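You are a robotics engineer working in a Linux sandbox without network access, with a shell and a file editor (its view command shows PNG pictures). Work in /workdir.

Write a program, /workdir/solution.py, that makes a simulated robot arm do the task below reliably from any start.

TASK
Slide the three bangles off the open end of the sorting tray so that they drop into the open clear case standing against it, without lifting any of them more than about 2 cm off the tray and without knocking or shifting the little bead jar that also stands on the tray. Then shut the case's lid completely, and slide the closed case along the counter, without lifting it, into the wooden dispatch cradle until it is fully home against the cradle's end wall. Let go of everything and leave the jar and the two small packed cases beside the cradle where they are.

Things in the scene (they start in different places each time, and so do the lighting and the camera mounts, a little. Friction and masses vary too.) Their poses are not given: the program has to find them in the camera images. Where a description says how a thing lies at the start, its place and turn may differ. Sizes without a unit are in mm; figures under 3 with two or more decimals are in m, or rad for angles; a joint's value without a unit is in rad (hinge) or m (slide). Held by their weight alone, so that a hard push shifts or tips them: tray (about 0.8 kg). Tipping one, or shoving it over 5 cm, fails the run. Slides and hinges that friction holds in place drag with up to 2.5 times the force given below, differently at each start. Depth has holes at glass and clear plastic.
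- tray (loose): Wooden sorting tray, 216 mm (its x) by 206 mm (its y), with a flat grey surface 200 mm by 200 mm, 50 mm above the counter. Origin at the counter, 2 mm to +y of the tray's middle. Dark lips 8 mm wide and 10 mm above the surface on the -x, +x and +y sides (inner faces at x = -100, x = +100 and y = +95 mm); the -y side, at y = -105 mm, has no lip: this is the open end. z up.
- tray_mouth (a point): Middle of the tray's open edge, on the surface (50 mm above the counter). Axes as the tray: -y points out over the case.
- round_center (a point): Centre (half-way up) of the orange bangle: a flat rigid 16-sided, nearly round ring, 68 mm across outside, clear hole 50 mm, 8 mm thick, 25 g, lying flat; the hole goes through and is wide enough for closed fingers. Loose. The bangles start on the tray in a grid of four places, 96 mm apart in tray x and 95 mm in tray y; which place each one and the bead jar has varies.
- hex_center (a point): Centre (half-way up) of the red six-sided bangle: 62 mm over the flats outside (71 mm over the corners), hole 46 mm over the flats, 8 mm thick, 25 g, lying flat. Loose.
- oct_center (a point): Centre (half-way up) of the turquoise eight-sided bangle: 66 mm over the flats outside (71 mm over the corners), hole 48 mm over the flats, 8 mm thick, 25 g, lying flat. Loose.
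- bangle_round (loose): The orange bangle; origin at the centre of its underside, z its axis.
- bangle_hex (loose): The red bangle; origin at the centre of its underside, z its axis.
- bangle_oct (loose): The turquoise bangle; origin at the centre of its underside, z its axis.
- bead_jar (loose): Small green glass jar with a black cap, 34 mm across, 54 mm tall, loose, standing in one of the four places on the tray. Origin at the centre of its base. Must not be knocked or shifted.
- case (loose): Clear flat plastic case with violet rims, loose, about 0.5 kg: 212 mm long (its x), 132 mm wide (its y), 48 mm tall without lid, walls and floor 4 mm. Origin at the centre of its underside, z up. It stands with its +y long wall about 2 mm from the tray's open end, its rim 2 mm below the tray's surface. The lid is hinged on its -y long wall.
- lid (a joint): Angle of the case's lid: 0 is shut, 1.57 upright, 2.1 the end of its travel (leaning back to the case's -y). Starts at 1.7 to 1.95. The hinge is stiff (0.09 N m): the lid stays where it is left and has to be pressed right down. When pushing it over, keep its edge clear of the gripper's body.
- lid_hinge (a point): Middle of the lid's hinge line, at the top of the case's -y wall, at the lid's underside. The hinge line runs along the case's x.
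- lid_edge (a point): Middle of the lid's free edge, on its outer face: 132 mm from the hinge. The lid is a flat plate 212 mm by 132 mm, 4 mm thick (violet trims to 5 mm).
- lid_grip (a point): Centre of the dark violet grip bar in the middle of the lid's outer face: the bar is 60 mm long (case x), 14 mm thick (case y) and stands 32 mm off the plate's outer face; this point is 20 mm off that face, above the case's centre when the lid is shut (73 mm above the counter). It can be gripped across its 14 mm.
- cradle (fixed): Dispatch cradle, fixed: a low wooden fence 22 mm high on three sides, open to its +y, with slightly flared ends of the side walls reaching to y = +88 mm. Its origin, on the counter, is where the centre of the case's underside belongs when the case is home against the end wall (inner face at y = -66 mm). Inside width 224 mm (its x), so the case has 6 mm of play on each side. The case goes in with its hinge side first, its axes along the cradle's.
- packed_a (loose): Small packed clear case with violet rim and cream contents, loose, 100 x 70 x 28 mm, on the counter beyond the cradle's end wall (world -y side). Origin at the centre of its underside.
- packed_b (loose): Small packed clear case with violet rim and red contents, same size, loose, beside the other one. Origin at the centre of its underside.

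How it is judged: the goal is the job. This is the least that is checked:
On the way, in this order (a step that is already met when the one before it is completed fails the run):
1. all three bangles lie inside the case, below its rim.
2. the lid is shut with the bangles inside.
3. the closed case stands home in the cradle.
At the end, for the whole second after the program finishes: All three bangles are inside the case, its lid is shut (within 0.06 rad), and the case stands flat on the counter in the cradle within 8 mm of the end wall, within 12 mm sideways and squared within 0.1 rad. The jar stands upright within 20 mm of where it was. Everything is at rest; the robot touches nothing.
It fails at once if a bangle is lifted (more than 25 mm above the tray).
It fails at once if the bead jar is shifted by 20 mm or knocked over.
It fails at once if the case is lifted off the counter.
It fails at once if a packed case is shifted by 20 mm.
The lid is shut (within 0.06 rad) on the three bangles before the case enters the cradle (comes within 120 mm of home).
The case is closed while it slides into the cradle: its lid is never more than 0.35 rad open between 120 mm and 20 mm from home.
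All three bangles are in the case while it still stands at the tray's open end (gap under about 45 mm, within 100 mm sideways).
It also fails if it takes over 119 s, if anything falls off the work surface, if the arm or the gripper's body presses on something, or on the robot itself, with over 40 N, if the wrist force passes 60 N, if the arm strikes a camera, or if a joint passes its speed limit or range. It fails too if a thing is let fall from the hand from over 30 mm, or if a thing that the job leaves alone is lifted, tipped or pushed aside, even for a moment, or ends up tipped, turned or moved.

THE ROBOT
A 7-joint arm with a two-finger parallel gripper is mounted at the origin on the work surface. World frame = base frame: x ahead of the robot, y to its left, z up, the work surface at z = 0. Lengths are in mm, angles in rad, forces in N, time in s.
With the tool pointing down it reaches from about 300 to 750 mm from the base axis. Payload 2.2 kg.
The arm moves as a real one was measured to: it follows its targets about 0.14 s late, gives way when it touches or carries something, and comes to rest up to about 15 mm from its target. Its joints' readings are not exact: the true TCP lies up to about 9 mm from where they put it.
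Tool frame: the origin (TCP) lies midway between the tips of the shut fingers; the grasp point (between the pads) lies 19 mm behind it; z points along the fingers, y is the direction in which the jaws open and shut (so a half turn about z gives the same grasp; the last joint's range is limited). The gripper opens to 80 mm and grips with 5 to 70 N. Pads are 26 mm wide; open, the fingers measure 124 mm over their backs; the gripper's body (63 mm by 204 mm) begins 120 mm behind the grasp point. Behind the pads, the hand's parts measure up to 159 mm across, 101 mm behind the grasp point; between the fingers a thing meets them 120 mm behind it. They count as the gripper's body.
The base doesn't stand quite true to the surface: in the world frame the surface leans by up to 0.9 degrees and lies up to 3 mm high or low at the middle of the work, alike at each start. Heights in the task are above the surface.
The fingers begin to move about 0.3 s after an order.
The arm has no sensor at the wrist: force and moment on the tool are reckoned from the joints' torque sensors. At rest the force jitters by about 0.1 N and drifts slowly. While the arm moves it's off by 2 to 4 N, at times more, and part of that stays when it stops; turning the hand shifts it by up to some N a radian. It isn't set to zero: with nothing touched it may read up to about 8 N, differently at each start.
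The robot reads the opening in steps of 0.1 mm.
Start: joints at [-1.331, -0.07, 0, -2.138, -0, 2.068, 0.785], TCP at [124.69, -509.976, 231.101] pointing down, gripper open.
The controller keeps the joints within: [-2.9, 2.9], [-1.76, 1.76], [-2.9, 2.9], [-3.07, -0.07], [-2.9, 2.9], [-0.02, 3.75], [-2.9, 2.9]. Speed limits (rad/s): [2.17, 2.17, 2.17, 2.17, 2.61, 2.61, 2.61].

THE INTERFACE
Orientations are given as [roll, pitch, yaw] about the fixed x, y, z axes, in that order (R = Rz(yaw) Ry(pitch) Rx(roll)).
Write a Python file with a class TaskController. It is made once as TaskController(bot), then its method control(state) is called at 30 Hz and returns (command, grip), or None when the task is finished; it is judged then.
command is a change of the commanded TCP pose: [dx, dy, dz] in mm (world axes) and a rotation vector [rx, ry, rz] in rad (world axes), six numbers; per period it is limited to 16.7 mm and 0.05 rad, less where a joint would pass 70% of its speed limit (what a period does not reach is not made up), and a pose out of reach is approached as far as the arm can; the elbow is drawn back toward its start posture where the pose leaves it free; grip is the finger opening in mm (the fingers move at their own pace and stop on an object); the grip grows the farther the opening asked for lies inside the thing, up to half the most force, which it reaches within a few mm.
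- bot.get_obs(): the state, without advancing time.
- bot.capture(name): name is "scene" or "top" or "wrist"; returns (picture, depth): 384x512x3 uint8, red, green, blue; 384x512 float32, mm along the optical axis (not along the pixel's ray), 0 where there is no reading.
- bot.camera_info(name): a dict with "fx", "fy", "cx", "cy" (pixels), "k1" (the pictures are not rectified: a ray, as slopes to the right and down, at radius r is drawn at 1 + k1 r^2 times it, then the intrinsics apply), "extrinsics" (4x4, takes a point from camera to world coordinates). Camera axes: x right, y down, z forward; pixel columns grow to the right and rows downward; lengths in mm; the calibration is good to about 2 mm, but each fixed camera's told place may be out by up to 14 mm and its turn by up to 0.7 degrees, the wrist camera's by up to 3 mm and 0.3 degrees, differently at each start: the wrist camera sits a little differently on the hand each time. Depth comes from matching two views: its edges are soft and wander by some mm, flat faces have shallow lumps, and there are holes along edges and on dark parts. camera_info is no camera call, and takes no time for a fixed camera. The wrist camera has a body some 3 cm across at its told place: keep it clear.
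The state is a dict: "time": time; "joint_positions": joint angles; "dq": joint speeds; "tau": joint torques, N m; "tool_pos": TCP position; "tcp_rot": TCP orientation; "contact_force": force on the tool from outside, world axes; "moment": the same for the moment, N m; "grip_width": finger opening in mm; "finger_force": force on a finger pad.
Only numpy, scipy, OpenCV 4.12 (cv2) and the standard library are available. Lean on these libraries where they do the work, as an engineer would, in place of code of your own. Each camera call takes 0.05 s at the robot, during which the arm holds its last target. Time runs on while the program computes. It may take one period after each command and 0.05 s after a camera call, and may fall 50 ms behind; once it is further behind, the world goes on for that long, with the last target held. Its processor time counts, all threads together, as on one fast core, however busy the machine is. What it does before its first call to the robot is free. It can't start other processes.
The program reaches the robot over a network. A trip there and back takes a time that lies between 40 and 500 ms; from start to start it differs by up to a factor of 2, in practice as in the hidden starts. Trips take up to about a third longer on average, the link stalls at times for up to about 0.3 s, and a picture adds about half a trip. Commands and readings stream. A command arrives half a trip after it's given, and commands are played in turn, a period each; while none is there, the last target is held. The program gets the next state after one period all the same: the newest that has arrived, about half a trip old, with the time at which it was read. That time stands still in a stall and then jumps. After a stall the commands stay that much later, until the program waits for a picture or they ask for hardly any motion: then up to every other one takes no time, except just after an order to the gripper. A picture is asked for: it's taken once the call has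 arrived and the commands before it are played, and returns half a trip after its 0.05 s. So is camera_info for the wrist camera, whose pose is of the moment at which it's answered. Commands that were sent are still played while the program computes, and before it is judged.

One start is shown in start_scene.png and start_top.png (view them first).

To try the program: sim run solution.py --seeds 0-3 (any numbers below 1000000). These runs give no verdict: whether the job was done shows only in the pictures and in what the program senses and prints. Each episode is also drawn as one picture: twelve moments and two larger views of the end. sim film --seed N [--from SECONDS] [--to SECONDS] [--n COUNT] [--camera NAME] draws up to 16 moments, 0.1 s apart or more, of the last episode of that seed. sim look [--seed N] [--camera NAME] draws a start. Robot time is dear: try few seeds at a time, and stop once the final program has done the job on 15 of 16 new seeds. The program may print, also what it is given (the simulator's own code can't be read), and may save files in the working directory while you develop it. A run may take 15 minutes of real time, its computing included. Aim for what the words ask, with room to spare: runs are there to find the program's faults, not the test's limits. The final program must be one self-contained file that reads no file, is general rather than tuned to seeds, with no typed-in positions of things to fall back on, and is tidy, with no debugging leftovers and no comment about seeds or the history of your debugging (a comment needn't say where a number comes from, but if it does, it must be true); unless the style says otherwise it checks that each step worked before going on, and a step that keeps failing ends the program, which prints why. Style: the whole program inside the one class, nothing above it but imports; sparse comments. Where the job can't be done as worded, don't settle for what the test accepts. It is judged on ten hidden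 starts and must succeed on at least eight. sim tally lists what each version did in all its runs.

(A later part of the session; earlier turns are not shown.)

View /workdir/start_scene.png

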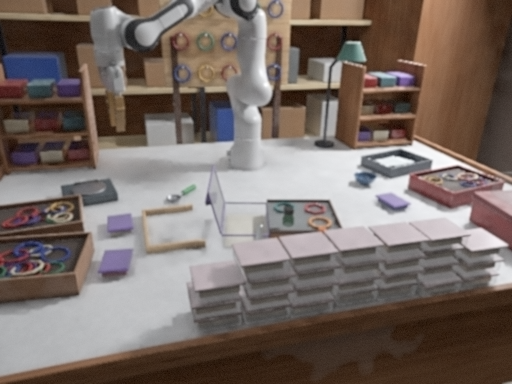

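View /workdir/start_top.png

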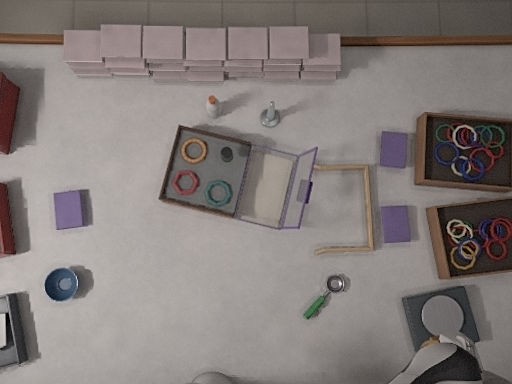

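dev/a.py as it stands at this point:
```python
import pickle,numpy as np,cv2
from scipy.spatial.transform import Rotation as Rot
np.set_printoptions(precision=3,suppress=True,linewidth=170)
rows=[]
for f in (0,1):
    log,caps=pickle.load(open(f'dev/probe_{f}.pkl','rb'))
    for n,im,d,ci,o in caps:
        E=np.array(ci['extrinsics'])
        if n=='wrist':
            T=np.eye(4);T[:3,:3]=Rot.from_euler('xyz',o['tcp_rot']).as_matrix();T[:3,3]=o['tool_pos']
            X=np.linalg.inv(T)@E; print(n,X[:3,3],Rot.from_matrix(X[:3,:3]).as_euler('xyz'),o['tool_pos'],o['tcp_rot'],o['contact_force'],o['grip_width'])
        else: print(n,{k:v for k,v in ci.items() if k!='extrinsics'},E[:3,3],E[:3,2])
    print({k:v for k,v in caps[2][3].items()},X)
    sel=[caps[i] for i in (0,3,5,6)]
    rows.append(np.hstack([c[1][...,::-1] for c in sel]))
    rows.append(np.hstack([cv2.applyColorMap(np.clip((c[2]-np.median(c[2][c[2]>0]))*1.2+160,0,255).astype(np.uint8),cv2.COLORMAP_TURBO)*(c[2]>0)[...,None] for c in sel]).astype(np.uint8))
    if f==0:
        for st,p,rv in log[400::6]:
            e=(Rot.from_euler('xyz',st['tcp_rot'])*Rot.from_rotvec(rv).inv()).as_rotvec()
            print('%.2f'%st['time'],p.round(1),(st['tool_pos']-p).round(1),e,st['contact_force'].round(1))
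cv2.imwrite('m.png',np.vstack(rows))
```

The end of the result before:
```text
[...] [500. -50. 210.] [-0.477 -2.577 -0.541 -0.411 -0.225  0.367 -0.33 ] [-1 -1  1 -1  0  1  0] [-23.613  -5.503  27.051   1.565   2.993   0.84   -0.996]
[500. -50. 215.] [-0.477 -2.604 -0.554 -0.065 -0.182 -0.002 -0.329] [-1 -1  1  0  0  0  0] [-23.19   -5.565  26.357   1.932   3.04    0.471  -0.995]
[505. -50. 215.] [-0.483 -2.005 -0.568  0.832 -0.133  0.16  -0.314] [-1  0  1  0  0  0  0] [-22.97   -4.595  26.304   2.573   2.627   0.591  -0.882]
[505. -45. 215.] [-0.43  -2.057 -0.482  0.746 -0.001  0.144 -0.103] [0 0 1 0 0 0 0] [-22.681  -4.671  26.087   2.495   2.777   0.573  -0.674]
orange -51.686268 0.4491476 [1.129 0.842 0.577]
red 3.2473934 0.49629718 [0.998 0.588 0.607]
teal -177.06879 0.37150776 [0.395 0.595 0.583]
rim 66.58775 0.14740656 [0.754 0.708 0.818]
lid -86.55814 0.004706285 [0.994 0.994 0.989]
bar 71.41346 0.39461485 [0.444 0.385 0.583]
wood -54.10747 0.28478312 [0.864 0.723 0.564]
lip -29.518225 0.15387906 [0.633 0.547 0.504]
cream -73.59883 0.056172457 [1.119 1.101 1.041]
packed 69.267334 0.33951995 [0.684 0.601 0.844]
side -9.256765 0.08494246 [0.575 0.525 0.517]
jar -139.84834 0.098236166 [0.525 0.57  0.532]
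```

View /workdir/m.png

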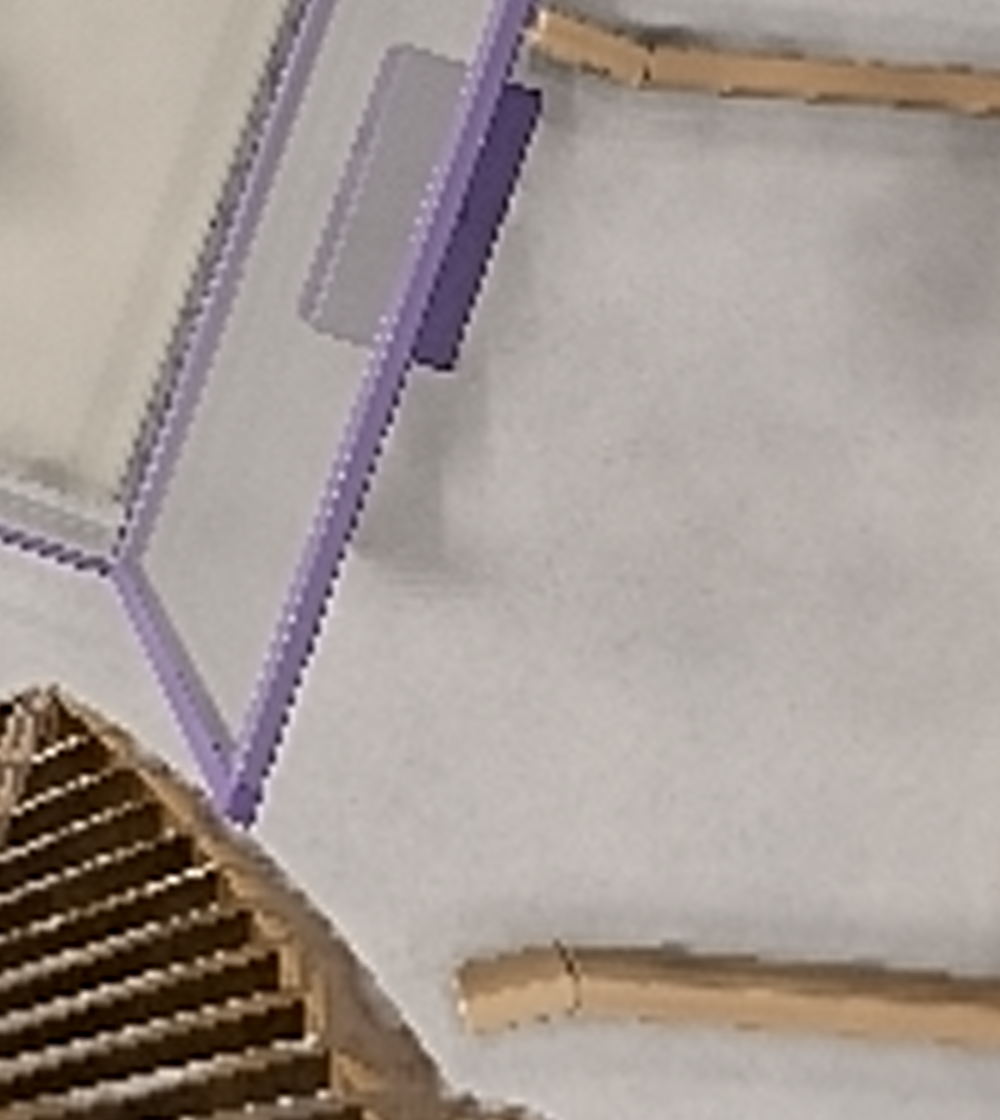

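```bash
cd /workdir && cat > solution.py <<'E'
import itertools
from types import SimpleNamespace

import cv2
import numpy as np
from scipy import ndimage, optimize, sparse
from scipy.sparse.csgraph import dijkstra
from scipy.spatial.transform import Rotation


class TaskController:
    """Slides the bangles into the case, shuts its lid and slides it into the cradle.

    Lengths in mm. A planar pose is (x, y, yaw); h is a height above the counter.
    """

    RATE = 30
    TIME_LIMIT = 116

    # Arm: modified DH rows (a, d, sin alpha), and a stiffness and friction model matched to its motion.
    DH = ((0, 333, 0), (0, 0, -1), (0, 316, 1), (82.5, 0, 1), (-82.5, 384, -1), (0, 0, 1), (88, 107, 1))
    TOOL_LENGTH = 205.3
    JOINT_STIFFNESS = np.diag([40.0, 30, 50, 25, 35, 25, 10])
    FLANGE_STIFFNESS = np.diag([400.0, 400, 400, 15, 15, 15])
    FRICTION = np.array([0.45, 1.25, 0.45, 0.9, 0.7, 0.35, 0.36])
    TORQUE_BIAS = np.array([-0.1, -1.3, -0.1, 0.53, 0.0, 0.01, 0.04])

    # Hues in degrees, in the plane of (log R/G, log B/G).
    BANGLES = {"orange": -52, "red": 3, "turquoise": -177}
    VIOLET, WOOD = 69, -54

    TRAY_H, RIM_H, LID_H, BAR_H = 50, 48, 53, 85
    TRAY_EDGE, CASE_FROM_TRAY = -105, -173
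    BANGLE_R, JAR_R, FINGER_HALF = 36, 17, 13
    SHUT, OPEN = 0, 80

    def __init__(self, bot):
        self.bot = bot
        self.grip = self.OPEN
        self.state = None
        self.steps = self.run()

    def control(self, state):
        self.state = state
        if state["time"] > self.TIME_LIMIT:
            print("Stopped: out of time.")
            return None
        command = next(self.steps, None)
        return None if command is None else (command, self.grip)

    def run(self):
        self.start_arm()
        try:
            self.survey()
            yield from self.load_bangles()
            yield from self.shut_lid()
            yield from self.dispatch()
            print("Done: the shut case is home in the cradle.")
        except RuntimeError as error:
            print("Stopped:", error)
        yield from self.rest()

    # ---- the job ----

    def survey(self):
        view = self.capture("top")
        self.plane = view.plane
        self.tray = self.find_anywhere(view, self.tray_model(view, with_case=True), "tray")
        self.cradle = self.find_anywhere(view, self.cradle_model(view), "cradle")
        self.case = self.compose(self.tray, (0, self.CASE_FROM_TRAY, 0))

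    def load_bangles(self):
        yield from self.move([self.goal + [0, 0, 60, 0]])
        tries = dict.fromkeys(self.BANGLES, 0)
        while True:
            bangles, jar = yield from self.inspect_tray()
            left = {name: b for name, b in bangles.items() if b.place != "case"}
            if not left:
                return
            caught = [name for name, b in left.items() if b.place == "rim"]
            if caught:
                name = caught[0]
                action = self.topple(left[name], jar)
            else:
                name, route = self.plan_slide(bangles, jar)
                action = self.slide(route)
            tries[name] += 1
            if tries[name] > 4:
                raise RuntimeError(f"the {name} bangle will not go into the case.")
            yield from action

    def inspect_tray(self):
        self.grip = self.OPEN
        view = yield from self.look(self.tray, 25, -122, 290, np.pi / 2)
        self.tray = self.refine(view, self.tray_model(view), self.tray, "tray")
        self.case = self.compose(self.tray, (0, self.CASE_FROM_TRAY, 0))
        self.case = self.refine(view, self.case_model(view, self.RIM_H), self.case, "case", span=12)
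        self.lid = self.lid_angle(view)
        return {name: self.find_bangle(view, name) for name in self.BANGLES}, self.find_jar(view)

    def plan_slide(self, bangles, jar):
        """Picks the bangle and finger route (tray frame) that pass the others widely and land apart."""
        landed = [b.centre[0] for b in bangles.values() if b.place == "case"]
        on_tray = {name: b.centre for name, b in bangles.items() if b.place == "tray"}
        middle = self.to_local(self.tray, self.case[:2])
        options = []
        for name, start in on_tray.items():
            others = [(jar, self.JAR_R - 0.0, 24)] + [(c, self.BANGLE_R, 12) for n, c in on_tray.items() if n != name]
            turns = [start] + [np.array([x, start[1] - dy]) for x in (-50, -35, 35, 50) for dy in (0, 25)]
            for turn, exit_x in itertools.product(turns, np.arange(-54, 55, 9) + middle[0]):
                end = np.array([exit_x, middle[1] - 22])
                if turn[1] < -30 and turn is not start or abs(end[0] - turn[0]) > 0.3 * (turn[1] - end[1]):
                    continue
                route = np.array([start, turn, end])
                track = self.towed_track(route)
                track = track[track[:, 1] > self.TRAY_EDGE - 15]
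                gaps = [(np.linalg.norm(track - c, axis=1).min() - r - self.BANGLE_R, want) for c, r, want in others]
                if min(gap for gap, _ in gaps) < 6:
                    continue
                spread = min([abs(exit_x - x) for x in landed] + [70])
                cost = sum(6 * max(0, want - gap) for gap, want in gaps) - spread - 0.3 * abs(exit_x - middle[0])
                cost += 0.3 * np.linalg.norm(np.diff(route, axis=0), axis=1).sum() + start[1]
                options.append((cost, name, route))
        if not options:
            raise RuntimeError("no bangle has a clear way past the jar.")
        return min(options, key=lambda option: option[0])[1:]

    @staticmethod
    def towed_track(route, slack=13):
        """Where a bangle's centre goes while a finger in its hole follows the route."""
        track = [route[0]]
        for a, b in zip(route, route[1:]):
            for finger in np.linspace(a, b, 16):
                pull = finger - track[-1]
                track.append(track[-1] + pull * (1 - slack / max(slack, np.hypot(*pull))))
        return np.array(track)

    def slide(self, route):
        start, turn, end = route
        touch_h = yield from self.touch_tray(start)
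        if touch_h is not None:
            start, turn, end = (self.point(self.tray, *xy, touch_h + 1.5, np.pi / 2) for xy in route)
            yield from self.move([start], 40)
            yield from self.move([turn], 90)
            # A brisk exit carries the bangle clear of the rim before it has tipped far.
            yield from self.move([end], 260, ramp=0.2, ramp_in=0.45)
            yield from self.hold(0.2)
        yield from self.move([self.goal + [0, 0, 75, 0]])

    def topple(self, bangle, jar):
        """Pushes a bangle that leans on the rim into the case."""
        top = bangle.points[bangle.points[:, 2] > bangle.points[:, 2].max() - 10]
        start = np.array([np.median(top[:, 0]), np.percentile(top[:, 1], 95) + self.FINGER_HALF + 9])
        if np.linalg.norm(start - jar) < self.JAR_R + self.FINGER_HALF + 8:
            raise RuntimeError("a bangle leans on the rim too near the jar to be pushed in.")
        yield from self.hover(start)
        end_y = self.to_local(self.tray, self.case[:2])[1] - 10
        yield from self.move([self.point(self.tray, *start, self.TRAY_H + 3, np.pi / 2)], 70)
        yield from self.move([self.point(self.tray, start[0], end_y, self.TRAY_H + 3, np.pi / 2)], 80)
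        yield from self.move([self.goal + [0, 0, 75, 0]])

    def hover(self, xy):
        self.grip = self.SHUT
        yield from self.move([self.point(self.tray, *xy, h, np.pi / 2) for h in (150, 76)])
        yield from self.settle()
        yield from self.await_fingers(lambda width: width < 3, "shut")

    def touch_tray(self, xy):
        """Sets the shut fingers down lightly; returns the height felt, or None if they met something else."""
        yield from self.hover(xy)
        yield from self.move([self.point(self.tray, *xy, self.TRAY_H - 5, np.pi / 2)], 60)
        yield from self.rest()
        touch_h = self.tool_height()
        return touch_h if touch_h < self.TRAY_H + 4.5 else None

    def shut_lid(self):
        for _ in range(3):
            yield from self.push_lid()
            yield from self.inspect_cradle()
            yield from self.inspect_case()
            if self.lid < 0.045:
                return
        raise RuntimeError("the lid will not shut.")

    def push_lid(self):
        """Leads a corner of the shut fingers round the hinge, on the lid's outer face, and presses it down."""
        def on_lid(angle, extra_y=0.0, extra_h=0.0):
            reach = np.interp(angle, (0.9, np.pi / 2), (110, 119))
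            y = -66 + reach * np.cos(angle) - 5 * np.sin(angle) - self.FINGER_HALF
            h = self.RIM_H + reach * np.sin(angle) + 5 * np.cos(angle)
            return self.point(self.case, 0, y + extra_y, h + extra_h, np.pi / 2)

        self.grip = self.SHUT
        first = self.lid + 0.22
        behind = on_lid(first, extra_y=-8 if self.lid > 1 else 0)
        if self.lid > np.pi / 2:
            edge_y, edge_h = -66 + 132 * np.cos(self.lid), self.RIM_H + 132 * np.sin(self.lid)
            behind = self.point(self.case, 0, edge_y - self.FINGER_HALF - 22, edge_h - 18, np.pi / 2)
            first = np.pi / 2
        above = np.r_[behind[:2], self.surface_z(behind) + 225, behind[3]]
        yield from self.move([above])
        yield from self.await_fingers(lambda width: width < 3, "shut")
        yield from self.move([behind], 150)
        yield from self.settle()
        arc = [on_lid(angle) for angle in np.linspace(first, 0, 20)]
        yield from self.move(arc + [on_lid(0, extra_h=-13)], 75)
        yield from self.rest()
        yield from self.move([self.goal + [0, 0, 110, 0]])

    def inspect_cradle(self):
        self.grip = self.OPEN
        view = yield from self.look(self.cradle, -75, 15, 300, 0)
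        self.cradle = self.refine(view, self.cradle_model(view), self.cradle, "cradle")
        self.cradle_view = view

    def inspect_case(self):
        view = yield from self.look(self.case, -75, 0, 300, 0)
        self.locate_closed_case(view)

    def locate_closed_case(self, view):
        self.case = self.refine(view, self.case_model(view, self.LID_H - 2), self.case, "case")
        self.case_view = view
        local = self.to_local(self.case, view.points)
        bar = (self.hue(view, self.VIOLET) > 0.15) & (np.abs(local) < (22, 90)).all(-1) & (view.h > 70)
        if bar.sum() < 30:
            raise RuntimeError("the lid's grip bar is not to be seen.")
        rise = np.percentile(view.h[bar], 70) - self.BAR_H
        self.lid = max(rise, 0) / 66 if rise < 12 else self.lid_angle(view)

    def dispatch(self):
        for _ in range(3):
            path = self.plan_case_path()
            yield from self.drag_case(path)
            self.case = self.cradle
            yield from self.inspect_cradle()
            self.locate_closed_case(self.cradle_view)
            x, y, turn = self.relative(self.cradle, self.case)
            if self.lid >= 0.045:
                yield from self.shut_lid()
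            if abs(x) < 9 and y < 4.5 and abs(turn) < 0.07:
                return
        raise RuntimeError("the case will not go home in the cradle.")

    def drag_case(self, path):
        grasp_h = self.LID_H + 8
        self.grip = 46
        yield from self.move([self.point(self.case, 0, 0, h, 0) for h in (160, self.BAR_H + 15)])
        yield from self.settle()
        yield from self.move([self.point(self.case, 0, 0, grasp_h, 0)], 80)
        yield from self.rest()
        self.grip = self.SHUT
        yield from self.await_fingers(lambda width: width < 19, "close on the grip bar")
        yield from self.hold(0.3)
        if self.state["grip_width"] < 7:
            self.grip = self.OPEN
            yield from self.move([self.goal + [0, 0, 90, 0]])
            raise RuntimeError("the fingers missed the grip bar.")

        # The hand bears down slightly, so that the case stays on the counter and the lid stays shut.
        ends = self.surface_z(self.case), self.surface_z(self.cradle, self.cradle_view.plane)
        heights = np.linspace(*ends, len(path)) + grasp_h - 3
        poses = [self.compose(self.cradle, pose) for pose in path]
        yield from self.move([np.r_[x, y, z, yaw] for (x, y, yaw), z in zip(poses, heights)], 55, turn_rate=0.35)

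        inward = np.r_[self.to_world(self.cradle, (0, -1)) - self.cradle[:2], 0, 0]
        push = 14
        for _ in range(4):
            before = np.array(self.state["tool_pos"])
            yield from self.move([self.goal + push * inward], 30)
            yield from self.rest()
            if np.linalg.norm(self.state["tool_pos"] - before) < 2.5:
                break
            push = 7
        held = np.r_[self.state["tool_pos"] + [0, 0, -2], self.goal[3]]
        yield from self.move([held + 2 * inward], 60)
        yield from self.hold(0.2)
        self.grip = 46
        yield from self.await_fingers(lambda width: width > 36, "let go")
        yield from self.move([self.goal + [0, 0, 70, 0]], 200)

    # ---- planning the case's way ----

    def clutter(self):
        """World points of whatever stands on the counter besides the tray, case and cradle."""
        found = []
        for view in (self.cradle_view, self.case_view):
            violet = (self.hue(view, self.VIOLET) > 0.15) & ~view.hand
            packed = ndimage.binary_opening(violet & np.isnan(view.h), np.ones((9, 9)))
            solid = ndimage.binary_opening(view.h > 5.5, np.ones((4, 4)))
            found += [view.points[solid], self.onto_level(view, packed, 28)]
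        points = np.unique(np.round(np.vstack(found) / 2), axis=0) * 2
        x, y = self.to_local(self.cradle, points).T
        fence = (np.abs(x) < 140) & (y > -86) & (y < 98) & ((np.abs(x) > 101) | (y < -56))
        case = (np.abs(self.to_local(self.case, points)) < (116, 76)).all(1)
        tray = (np.abs(self.to_local(self.tray, points)) < (118, 115)).all(1)
        return points[~(fence | case | tray)]

    def plan_case_path(self):
        """Cheapest way of the case's footprint over an (yaw, y, x) grid in the cradle's frame."""
        start = self.relative(self.cradle, self.case)
        if abs(start[0]) < 12 and start[1] < 40:
            return np.array([start, (start[0], 0, 0)])
        clutter = self.to_local(self.cradle, self.clutter())
        if (np.abs(clutter) < (106, 66)).all(1).sum() > 10:
            raise RuntimeError("something lies in the cradle, and it is not ours to move.")
        tray = self.to_world(self.relative(self.cradle, self.tray), self.outline(108, 104, 0, 2)[:, :2] + (0, -1))
        wall = self.line([(114, -66), (114, 62), (121, 88), (128, 86), (122, 62), (122, -66)], 0, 2)[:, :2]
        obstacles = np.vstack([clutter[clutter[:, 1] > -60], tray, wall, wall * (-1, 1)])

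        step = np.array([0.04, 5, 5])
        cell = np.round(start[::-1] / step).astype(int)
        low, high = np.minimum(cell, 0) - (8, 0, 12), np.maximum(cell, 0) + (8, 10, 12)
        yaws, ys, xs = (np.arange(a, b + 1) * s for a, b, s in zip(low, high, step))
        centres = np.stack(np.meshgrid(xs, ys), -1)
        room = np.array([self.footprint_room(obstacles, centres, yaw) for yaw in yaws])

        price = 1 + (np.maximum(0, 16 - room) / 4) ** 2 + 12 * np.maximum(0, 2 - room) ** 2
        index = np.arange(room.size).reshape(room.shape)
        edges = []
        for shift in itertools.product((-1, 0, 1), repeat=3):
            if shift > (0, 0, 0):
                a = tuple(slice(max(0, -s), n - max(0, s)) for s, n in zip(shift, room.shape))
                b = tuple(slice(max(0, s), n - max(0, -s)) for s, n in zip(shift, room.shape))
                free = (room[a] > -6) & (room[b] > -6)
                edges.append(((price[a] + price[b])[free] * np.linalg.norm(shift), index[a][free], index[b][free]))
        weights, rows, columns = map(np.concatenate, zip(*edges))
        graph = sparse.csr_matrix((weights, (rows, columns)), shape=(room.size, room.size))
        home, nodes = index[tuple(-low)], [index[tuple(cell - low)]]
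        _, previous = dijkstra(graph, directed=False, indices=home, return_predecessors=True)
        while nodes[-1] != home:
            if previous[nodes[-1]] < 0:
                raise RuntimeError("there is no clear way for the case into the cradle.")
            nodes.append(previous[nodes[-1]])
        path = ((np.column_stack(np.unravel_index(nodes, room.shape)) + low) * step)[:, ::-1]
        path[0] = start
        padded = np.pad(path, ((8, 8), (0, 0)), mode="reflect", reflect_type="odd")
        return ndimage.gaussian_filter1d(padded, 1.8, axis=0)[8:-8]

    def footprint_room(self, obstacles, centres, yaw, inset=10):
        """Gap between the case's footprint, at each centre, and the obstacles; negative where they overlap."""
        centres, obstacles = (self.to_local((0, 0, yaw), p) for p in (centres, obstacles))
        corner = centres.min((0, 1)) - 135
        size = (centres.max((0, 1)) + 135 - corner).astype(int)
        cells = np.round(obstacles - corner).astype(int)
        cells = cells[((cells >= 0) & (cells < size)).all(1)]
        free = np.ones(size, np.uint8)
        free[tuple(cells.T)] = 0
        free = cv2.erode(free, np.ones((213 - 2 * inset, 133 - 2 * inset), np.uint8))
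        gap = cv2.distanceTransform(free, cv2.DIST_C, 3)
        return ndimage.map_coordinates(gap, np.moveaxis(centres - corner, -1, 0), order=1) - inset

    # ---- vision ----

    def look(self, frame, x, y, h, turn):
        target = self.point(frame, x, y, h, turn)
        target[:2] *= min(1, 650 / np.hypot(*target[:2]))
        yield from self.move([target])
        yield from self.hold(0.4)
        yield from self.await_fingers(lambda width: width > 74, "open")
        view = self.capture("wrist")
        self.plane = view.plane
        return view

    def capture(self, name):
        picture, depth = self.bot.capture(name)
        self.state = self.bot.get_obs()
        if name == "wrist":
            info = dict(self.wrist_info, extrinsics=self.tool_matrix() @ self.hand_eye)
        else:
            info = self.bot.camera_info(name)
        return self.make_view(picture, depth, info)

    def make_view(self, picture, depth, info):
        pose = np.array(info["extrinsics"])
        rows, columns = np.indices(depth.shape)
        drawn = np.dstack([(columns - info["cx"]) / info["fx"], (rows - info["cy"]) / info["fy"]])
        slopes = drawn
        for _ in range(3):
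            slopes = drawn / (1 + info["k1"] * (slopes ** 2).sum(-1, keepdims=True))
        rays = np.dstack([slopes, np.ones(depth.shape)]) @ pose[:3, :3].T
        cloud = pose[:3, 3] + rays * depth[..., None]
        hand = cv2.dilate(((depth > 0) & (depth < 215)).astype(np.uint8), np.ones((9, 9), np.uint8)) > 0
        valid = (depth > 0) & ~hand

        near = valid & (np.abs(cloud[..., 2]) < 35) & (np.hypot(cloud[..., 0], cloud[..., 1]) < 850)
        if near.sum() < 5000:
            raise RuntimeError("the counter is not to be seen.")
        sample = cloud[near][::11]
        design = np.c_[sample[:, :2], np.ones(len(sample))]
        plane = np.array([0, 0, np.median(sample[:, 2])])
        for band in (12, 6, 4, 3, 2.5):
            flat = np.abs(design @ plane - sample[:, 2]) < band
            plane = np.linalg.lstsq(design[flat], sample[flat, 2], rcond=None)[0]
        h = np.where(valid, cloud[..., 2] - cloud[..., :2] @ plane[:2] - plane[2], np.nan)

        colour = cv2.GaussianBlur(picture.astype(np.float32), (0, 0), 0.7)
        colour = np.log(colour / np.median(colour[np.abs(h) < 3][::7], axis=0) + 0.05)
        chroma = colour[..., 0] - colour[..., 1] + 1j * (colour[..., 2] - colour[..., 1])
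        return SimpleNamespace(info=info, pose=pose, rays=rays, points=cloud[..., :2], h=h, plane=plane,
                               hand=hand, chroma=np.where(hand, 0, chroma))

    @staticmethod
    def hue(view, degrees, width=24):
        off = np.angle(view.chroma * np.exp(-1j * np.radians(degrees)), deg=True)
        return np.abs(view.chroma) * np.exp(-(off / width) ** 2)

    @staticmethod
    def level(view, h, width):
        return np.nan_to_num(np.exp(-((view.h - h) / width) ** 2))

    @staticmethod
    def onto_level(view, mask, h):
        """Where the masked pixels' rays meet the level h above the counter."""
        normal, eye, rays = np.r_[-view.plane[:2], 1], view.pose[:3, 3], view.rays[mask]
        return (eye + rays * ((view.plane[2] + h - eye @ normal) / (rays @ normal))[:, None])[:, :2]

    @staticmethod
    def sample(view, image, xy, h):
        """Reads an image where it shows the points at xy and height h."""
        z = xy @ view.plane[:2] + view.plane[2] + h
        camera = (np.concatenate([xy, z[..., None]], -1) - view.pose[:3, 3]) @ view.pose[:3, :3]
        slopes = camera[..., :2] / camera[..., 2:]
        slopes *= 1 + view.info["k1"] * (slopes ** 2).sum(-1, keepdims=True)
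        pixels = [slopes[..., 1] * view.info["fy"] + view.info["cy"], slopes[..., 0] * view.info["fx"] + view.info["cx"]]
        return ndimage.map_coordinates(image, pixels, order=1)

    # A model is a list of (feature image, points (x, y, h) in the thing's frame, weight).

    def tray_model(self, view, with_case=False):
        def lips(offset, h):
            x, y = 104 + offset, 99 + offset
            return self.line([(-x, -100), (-x, y), (x, y), (x, -100)], h)

        surface, raised = self.level(view, self.TRAY_H, 5), self.level(view, 55, 14)
        model = [(self.level(view, 60, 6), lips(0, 60), 0.4), (surface, lips(-9, self.TRAY_H), 0.3),
                 (raised, lips(10, 60), -0.3), (surface, self.line([(-90, -99), (90, -99)], self.TRAY_H), 0.3),
                 (surface, self.line([(-90, -115), (90, -115)], self.TRAY_H), -0.3)]
        if with_case:
            floor = self.outline(70, 35, 4) + (0, self.CASE_FROM_TRAY, 0)
            model += [(self.level(view, 4, 6), floor, 0.2), (raised, self.outline(60, 60, 54), 0.2)]
        return model

    def case_model(self, view, h):
        return [(np.minimum(self.hue(view, self.VIOLET) / 0.2, 1.5), self.outline(103.5, 63.5, h), 1)]

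    def cradle_model(self, view):
        def fence(offset):
            x, y = 117 + offset, -71 - offset
            return self.line([(-x - 6, 84), (-x, 62), (-x, y), (x, y), (x, 62), (x + 6, 84)], 22, 4)

        wood = np.minimum(self.hue(view, self.WOOD) / 0.2, 1) * self.level(view, 21, 10)
        return [(wood, fence(0), 0.4), (wood, fence(-3), 0.3), (wood, fence(3), 0.3),
                (wood, fence(-13), -0.4), (wood, fence(13), -0.4)]

    def score(self, view, model, poses):
        poses = np.atleast_2d(poses)
        total = 0
        for image, points, weight in model:
            xy = poses[:, :1] + 1j * poses[:, 1:2] + np.exp(1j * poses[:, 2:]) * (points[:, 0] + 1j * points[:, 1])
            total = total + weight * self.sample(view, image, np.dstack([xy.real, xy.imag]), points[:, 2]).mean(1)
        return total

    def find_anywhere(self, view, model, name, step=4, half=60):
        """Correlates the model, at every turn, with plan views of the arm's work area."""
        grid = np.moveaxis(np.mgrid[150:900:step, -650:650:step], 0, -1).astype(float)
        plans = [self.sample(view, image, grid, points[0, 2]).astype(np.float32) for image, points, _ in model]
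        best = (-np.inf, None)
        for yaw in np.arange(-np.pi / 2, np.pi / 2, 0.06):
            total = 0
            for plan, (_, points, weight) in zip(plans, model):
                kernel = np.zeros((2 * half + 1, 2 * half + 1), np.float32)
                cells = np.round(self.to_world((0, 0, yaw), points[:, :2]) / step).astype(int) + half
                np.add.at(kernel, tuple(cells.T), weight / len(points))
                total = total + cv2.filter2D(plan, -1, kernel, borderType=cv2.BORDER_CONSTANT)
            if total.max() > best[0]:
                best = (total.max(), np.r_[grid[np.unravel_index(total.argmax(), total.shape)], yaw])
        return self.refine(view, model, best[1], name, span=4)

    def refine(self, view, model, guess, name, span=36):
        shifts = np.arange(-span, span + 1, 4)
        poses = guess + np.array(list(itertools.product(shifts, shifts, np.arange(-2, 3) * 0.03)))
        seed = poses[self.score(view, model, poses).argmax()]
        simplex = seed + np.vstack([np.zeros(3), np.diag([2, 2, 0.015])])
        fit = optimize.minimize(lambda pose: -self.score(view, model, pose)[0], seed, method="Nelder-Mead",
                                options={"initial_simplex": simplex, "xatol": 0.02, "fatol": 1e-4})
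        if -fit.fun < 0.25:
            raise RuntimeError(f"the {name} is not to be seen.")
        return fit.x

    def lid_angle(self, view):
        violet = np.minimum(self.hue(view, self.VIOLET), 0.25)
        x, reach, _ = self.line([(-103.5, 20), (-103.5, 129.5), (103.5, 129.5), (103.5, 20)], 0).T
        angles = np.arange(0, 2.15, 0.015)
        scores = []
        for angle in angles:
            xy = self.to_world(self.case, np.c_[x, -66 + reach * np.cos(angle) - 2.5 * np.sin(angle)])
            seen = self.sample(view, violet, xy, self.RIM_H + reach * np.sin(angle) + 2.5 * np.cos(angle))
            scores.append(seen.mean())
        return angles[np.argmax(scores)]

    def find_bangle(self, view, name):
        """A bangle's place ("tray", "rim" or "case"), centre and points, in the tray's frame."""
        local = self.to_local(self.tray, view.points)
        mask = (self.hue(view, self.BANGLES[name]) > 0.22) & (view.h < 90)
        mask &= (np.abs(local - (0, -72)) < (106, 168)).all(-1)
        mask = ndimage.binary_opening(mask, np.ones((2, 2)))
        if mask.sum() < 40:
            raise RuntimeError(f"the {name} bangle is not to be seen.")
        points = np.c_[local[mask], view.h[mask]]
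        if np.percentile(points[:, 2], 10) > self.TRAY_H - 3:
            rim = self.to_local(self.tray, self.onto_level(view, mask, self.TRAY_H + 5))
            centre = optimize.least_squares(lambda c: np.linalg.norm(rim - c, axis=1) - 29, np.median(rim, axis=0),
                                            loss="cauchy", f_scale=4).x
            return SimpleNamespace(place="tray", centre=centre, points=points)
        below = np.percentile(points[:, 2], 97) < self.RIM_H - 4
        return SimpleNamespace(place="case" if below else "rim", centre=points[:, :2].mean(0), points=points)

    def find_jar(self, view):
        """The jar shows as a blob of depth holes (its glass) and high points (its cap)."""
        mask = ndimage.binary_opening(~(view.h < 72) & ~view.hand, np.ones((9, 9)))
        points = self.to_local(self.tray, self.onto_level(view, mask, self.TRAY_H + 30))
        points = points[(np.abs(points) < 90).all(1)]
        if len(points) < 150:
            raise RuntimeError("the bead jar is not to be seen.")
        return np.median(points, axis=0)

    # ---- arm ----

    def start_arm(self):
        self.wrist_info = self.bot.camera_info("wrist")
        self.state = self.bot.get_obs()
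        self.hand_eye = np.linalg.inv(self.tool_matrix()) @ self.wrist_info["extrinsics"]
        self.goal = np.r_[self.state["tool_pos"], self.state["tcp_rot"][2]]
        self.last_target = self.goal.copy()
        self.sent = (self.goal[:3].copy(), Rotation.from_euler("xyz", self.state["tcp_rot"]))
        self.joints = np.array(self.state["joint_positions"], float)
        self.trim = np.zeros(4)
        self.sliding = np.zeros(7)

    def tool_matrix(self):
        matrix = np.eye(4)
        matrix[:3, :3] = Rotation.from_euler("xyz", self.state["tcp_rot"]).as_matrix()
        matrix[:3, 3] = self.state["tool_pos"]
        return matrix

    def tool_height(self):
        return self.state["tool_pos"][2] - self.surface_z(self.state["tool_pos"])

    def jacobians(self):
        """Jacobians (m, rad) of the flange and of the TCP."""
        frame, axes, origins = np.eye(4), [], []
        for (a, d, sa), q in zip(self.DH, self.joints):
            ca, c, s = 1 - abs(sa), np.cos(q), np.sin(q)
            frame = frame @ [[c, -s, 0, a], [s * ca, c * ca, -sa, -sa * d], [s * sa, c * sa, ca, ca * d], [0, 0, 0, 1]]
            axes.append(frame[:3, 2])
            origins.append(frame[:3, 3])
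        axes, origins = np.array(axes), np.array(origins)
        tips = origins[-1], origins[-1] + self.TOOL_LENGTH * axes[-1]
        return [np.vstack([np.cross(axes, tip - origins).T / 1000, axes.T]) for tip in tips]

    def step(self):
        """One command toward the goal, led by as much as the joints' friction would hold the arm back."""
        target = self.goal + self.trim
        flange, tool = self.jacobians()
        inverse = np.linalg.pinv(tool)
        change = target - self.last_target
        self.last_target = target
        motion = inverse @ np.r_[change[:3] / 1000, 0, 0, change[3]]
        motion -= 0.012 * self.joints[2] * (np.eye(7) - inverse @ tool)[2]
        self.joints += motion
        self.sliding = np.clip(self.sliding + np.clip(motion / 0.0008, -0.5, 0.5), -1, 1)
        stiffness = self.JOINT_STIFFNESS + flange.T @ self.FLANGE_STIFFNESS @ flange
        lead = tool @ np.linalg.solve(stiffness, self.FRICTION * self.sliding + self.TORQUE_BIAS)

        position, rotation = self.sent
        wanted = Rotation.from_rotvec(lead[3:]) * Rotation.from_euler("xyz", (np.pi, 0, target[3]))
        shift, turn = target[:3] + 1000 * lead[:3] - position, (wanted * rotation.inv()).as_rotvec()
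        joint_step = np.abs(inverse @ np.r_[shift / 1000, turn]).max()
        scale = 1 / max(1, np.linalg.norm(shift) / 16, np.linalg.norm(turn) / 0.048, joint_step / 0.046)
        self.sent = (position + scale * shift, Rotation.from_rotvec(scale * turn) * rotation)
        return scale * np.r_[shift, turn]

    def move(self, waypoints, speed=320, turn_rate=1.05, ramp=0.3, ramp_in=None):
        """Follows (x, y, z, yaw) waypoints, with a linear speed ramp at each end."""
        points = np.vstack([self.goal, *waypoints])
        legs = np.diff(points, axis=0)
        times = np.maximum(np.linalg.norm(legs[:, :3], axis=1) / speed, np.abs(legs[:, 3]) / turn_rate)
        knots = np.r_[0, np.cumsum(times)]
        if knots[-1] < 1e-4:
            return
        ramp_in = ramp_in or ramp
        shrink = min(1, np.sqrt(2 * knots[-1] / (ramp + ramp_in)))
        duration = knots[-1] / shrink + shrink * (ramp + ramp_in) / 2
        count = int(np.ceil(duration * self.RATE))
        t = (np.arange(count) + 0.5) * duration / count
        progress = np.cumsum(np.minimum(1, np.minimum(t / ramp_in, (duration - t) / ramp)))
        for s in progress * knots[-1] / progress[-1]:
            self.goal = np.array([np.interp(s, knots, axis) for axis in points.T])
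            yield self.step()

    def hold(self, seconds):
        for _ in range(round(seconds * self.RATE)):
            yield self.step()

    def rest(self):
        """Waits until the commands sent have been played and the tool stands still."""
        yield from self.hold(0.2)
        self.bot.camera_info("wrist")  # answered only once the commands before it are played
        self.state = first = mark = self.bot.get_obs()
        while self.state["time"] < first["time"] + 1.2:
            yield self.step()
            if self.state["time"] > mark["time"] + 0.1:
                if np.linalg.norm(np.subtract(self.state["tool_pos"], mark["tool_pos"])) < 0.5:
                    break
                mark = self.state
        self.joints = np.array(self.state["joint_positions"], float)

    def settle(self):
        """Comes to rest and trims away the position error that is left."""
        yield from self.rest()
        self.trim[:3] += np.clip(self.goal[:3] - self.state["tool_pos"], -12, 12)

    def await_fingers(self, done, what):
        deadline = self.state["time"] + 3.5
        while not done(self.state["grip_width"]):
            if self.state["time"] > deadline:
                raise RuntimeError(f"the fingers do not {what}.")
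            yield self.step()

    # ---- geometry ----

    def surface_z(self, xy, plane=None):
        return np.r_[xy[:2], 1] @ (self.plane if plane is None else plane)

    def point(self, frame, x, y, h, turn):
        """Tool waypoint at a place in a thing's frame, turned from that frame by turn."""
        xy = self.to_world(frame, (x, y))
        return np.r_[xy, self.surface_z(xy) + h, frame[2] + turn]

    @staticmethod
    def to_world(frame, xy):
        c, s = np.cos(frame[2]), np.sin(frame[2])
        return np.asarray(xy) @ [[c, s], [-s, c]] + frame[:2]

    @staticmethod
    def to_local(frame, xy):
        c, s = np.cos(frame[2]), np.sin(frame[2])
        return (np.asarray(xy) - frame[:2]) @ [[c, -s], [s, c]]

    def compose(self, frame, pose):
        return np.r_[self.to_world(frame, pose[:2]), frame[2] + pose[2]]

    def relative(self, frame, pose):
        return np.r_[self.to_local(frame, pose[:2]), pose[2] - frame[2]]

    @staticmethod
    def line(corners, h, spacing=5):
        legs = [np.linspace(a, b, int(np.hypot(*np.subtract(a, b)) / spacing) + 1, endpoint=False)
                for a, b in zip(corners, corners[1:])]
        xy = np.vstack(legs + [corners[-1]])
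        return np.c_[xy, np.full(len(xy), h)]

    def outline(self, x, y, h, spacing=5):
        return self.line([(-x, -y), (x, -y), (x, y), (-x, y), (-x, -y)], h, spacing)
E
cat > dev/rec.txt <<'E'


import pickle, os, time as _time
np.set_printoptions(precision=2, suppress=True, linewidth=160)
_Base = TaskController
class TaskController(_Base):
    def __init__(s, bot):
        super().__init__(bot); s._log=[]; s._caps=[]; s._fits=[]; s._paths=[]
    def _p(s,*a): print('%.1f'%s.state['time'],*a)
    def _save(s):
        key='%08x'%(int(s._caps[0][0].astype(np.int64).sum())&0xffffffff)
        print('rec',key); pickle.dump((s._log,s._caps,s._fits,s._paths),open('/workdir/dev/rec/%s.pkl'%key,'wb'))
    def control(s, st):
        try: r=super().control(st)
        except Exception:
            s._save(); raise
        if r is None: s._save()
        else: s._log.append((dict(st),s.goal.copy(),s.trim.copy(),s.sent[0].copy(),s.grip))
        return r
    def make_view(s,p,d,i):
        s._caps.append((p,d,i)); return super().make_view(p,d,i)
    def refine(s,view,model,guess,name,**k):
        r=super().refine(view,model,guess,name,**k); s._fits.append((len(s._caps)-1,name,r,[m[1] for m in model if m[2]>0]))
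        if VERB or len(s._caps)==1: s._p(name,r[:2],'%.3f'%r[2],'d',r[:2]-guess[:2],'score %.2f'%s.score(view,model,r)[0])
        return r
    def inspect_tray(s):
        b,j=yield from super().inspect_tray()
        s._p(' '.join('%s:%s%s h%.0f'%(n[0],x.place,x.centre.round(),np.percentile(x.points[:,2],97)) for n,x in b.items()),'jar',j.round(1),'lid %.2f'%s.lid,'case',s.relative(s.tray,s.case)); return b,j
    def plan_slide(s,b,j):
        r=super().plan_slide(b,j); s._p('route',r[0],r[1].round().ravel()); return r
    def touch_tray(s,xy):
        r=yield from super().touch_tray(xy); s._p('touch %.1f'%s.tool_height(),'err',(s.state['tool_pos']-s.goal[:3]).round(1),'trim',s.trim.round(1)); return r
    def rest(s):
        yield from super().rest()
        if VERB: s._p('  rest h %.1f'%s.tool_height(),(s.state['tool_pos']-s.goal[:3]).round(1),s.state['contact_force'].round(1),s.state['grip_width'])
    def locate_closed_case(s,v):
        super().locate_closed_case(v); s._p('closed: lid %.3f'%s.lid,'in cradle',s.relative(s.cradle,s.case),'at tray',s.relative(s.tray,s.case))
    def plan_case_path(s):
        cl=s.clutter(); s._paths.append([None,cl,s.tray,s.case,s.cradle]); r=super().plan_case_path(); s._paths[-1][0]=r; return r
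E
cat > dev/go.sh <<'E'
#!/bin/bash
cd /workdir; mkdir -p dev/rec; (cat solution.py dev/rec.txt; echo "VERB=${2:-0}") > dev/t.py; sim run dev/t.py --seeds $1 | tee -a dev/all.log
E
chmod +x dev/go.sh
cat > dev/f.py <<'E'
import pickle,sys,time;sys.path.insert(0,'.')
from solution import *
np.set_printoptions(precision=3,suppress=True,linewidth=170)
for f in (0,1):
    log,caps=pickle.load(open(f'dev/probe_{f}.pkl','rb'));c=TaskController(None)
    t=time.process_time();v=c.make_view(*caps[0][1:4]);print(time.process_time()-t)
    m=c.tray_model(v,True);c.tray=c.find_anywhere(v,m,'tray');print(c.tray,c.score(v,m,c.tray))
    m=c.cradle_model(v);c.cradle=c.find_anywhere(v,m,'c');print(c.cradle,c.score(v,m,c.cradle),time.process_time()-t)
    v=c.make_view(*caps[5 if f==0 else 3][1:4]);t=time.process_time()
    m=c.tray_model(v);c.tray=c.refine(v,m,c.tray,'t');print(c.tray,c.score(v,m,c.tray))
    m=c.case_model(v,48);c.case=c.refine(v,m,c.compose(c.tray,(0,-173,0)),'c',12);print(c.relative(c.tray,c.case),c.score(v,m,c.case),c.lid_angle(v))
    b={n:c.find_bangle(v,n) for n in c.BANGLES};j=c.find_jar(v);print([(x.place,x.centre) for x in b.values()],j,time.process_time()-t)
    print(c.plan_slide(b,j),time.process_time()-t)
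    v=c.make_view(*caps[3][1:4]);m=c.cradle_model(v);c.cradle=c.refine(v,m,c.cradle,'c');print(c.cradle,c.score(v,m,c.cradle))
    c.clutter=lambda:np.zeros((0,2));t=time.process_time();print(c.plan_case_path()[::6],time.process_time()-t)
E
python3 dev/f.py
```

```text
0.06893434600000004
[432.92  204.122   0.472] [0.957]
[ 603.26  -302.185    0.005] [0.68] 2.1317597
[447.832 181.304   0.457] [0.926]
[   1.933 -177.369    0.006] [0.266] 1.77
[('tray', array([-51.148, -53.198])), ('tray', array([-50.742,  45.94 ])), ('tray', array([ 49.402, -41.764]))] [43.071 42.884] 0.16544200399999998
('orange', array([[ -51.148,  -53.198],
       [ -51.148,  -53.198],
       [ -52.067, -199.369]])) 0.18176838900000014
[ 615.523 -325.033    0.005] [0.605]
[[-86.013 348.457   0.458]
 [-64.851 319.998   0.319]
 [-35.    290.      0.092]
 [ -6.55  260.      0.04 ]
 [ -0.005 230.      0.04 ]
 [  0.    200.      0.04 ]
 [  0.    170.      0.032]
 [  0.    140.      0.   ]
 [  0.    110.      0.   ]
 [  0.     80.      0.   ]
 [  0.     50.      0.   ]
 [  0.     20.      0.   ]] 0.16923552100000006
0.03578900499999982
[629.442  18.858  -0.336] [0.943]
[ 454.282 -351.899   -0.077] [0.738] 2.047669041
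[618.054   8.563  -0.341] [0.652]
[   5.16  -174.581    0.007] [0.391] 1.77
[('tray', array([ 45.493, -49.749])), ('tray', array([-48.823,  44.776])), ('tray', array([53.051, 45.004]))] [-46.935 -47.212] 0.1490504099999992
('orange', array([[  45.493,  -49.749],
       [  45.493,  -49.749],
       [  59.16 , -196.581]])) 0.17663864199999946
[ 443.626 -361.45    -0.076] [0.954]
[[105.175 212.313  -0.258]
 [ 79.995 189.516  -0.156]
 [ 50.    170.554  -0.004]
 [ 20.034 169.844   0.   ]
 [  0.554 154.844   0.   ]
 [  0.    125.      0.   ]
 [  0.     95.      0.   ]
 [  0.     65.      0.   ]
 [  0.     35.      0.   ]
 [  0.      5.      0.   ]] 0.07208005099999948
```

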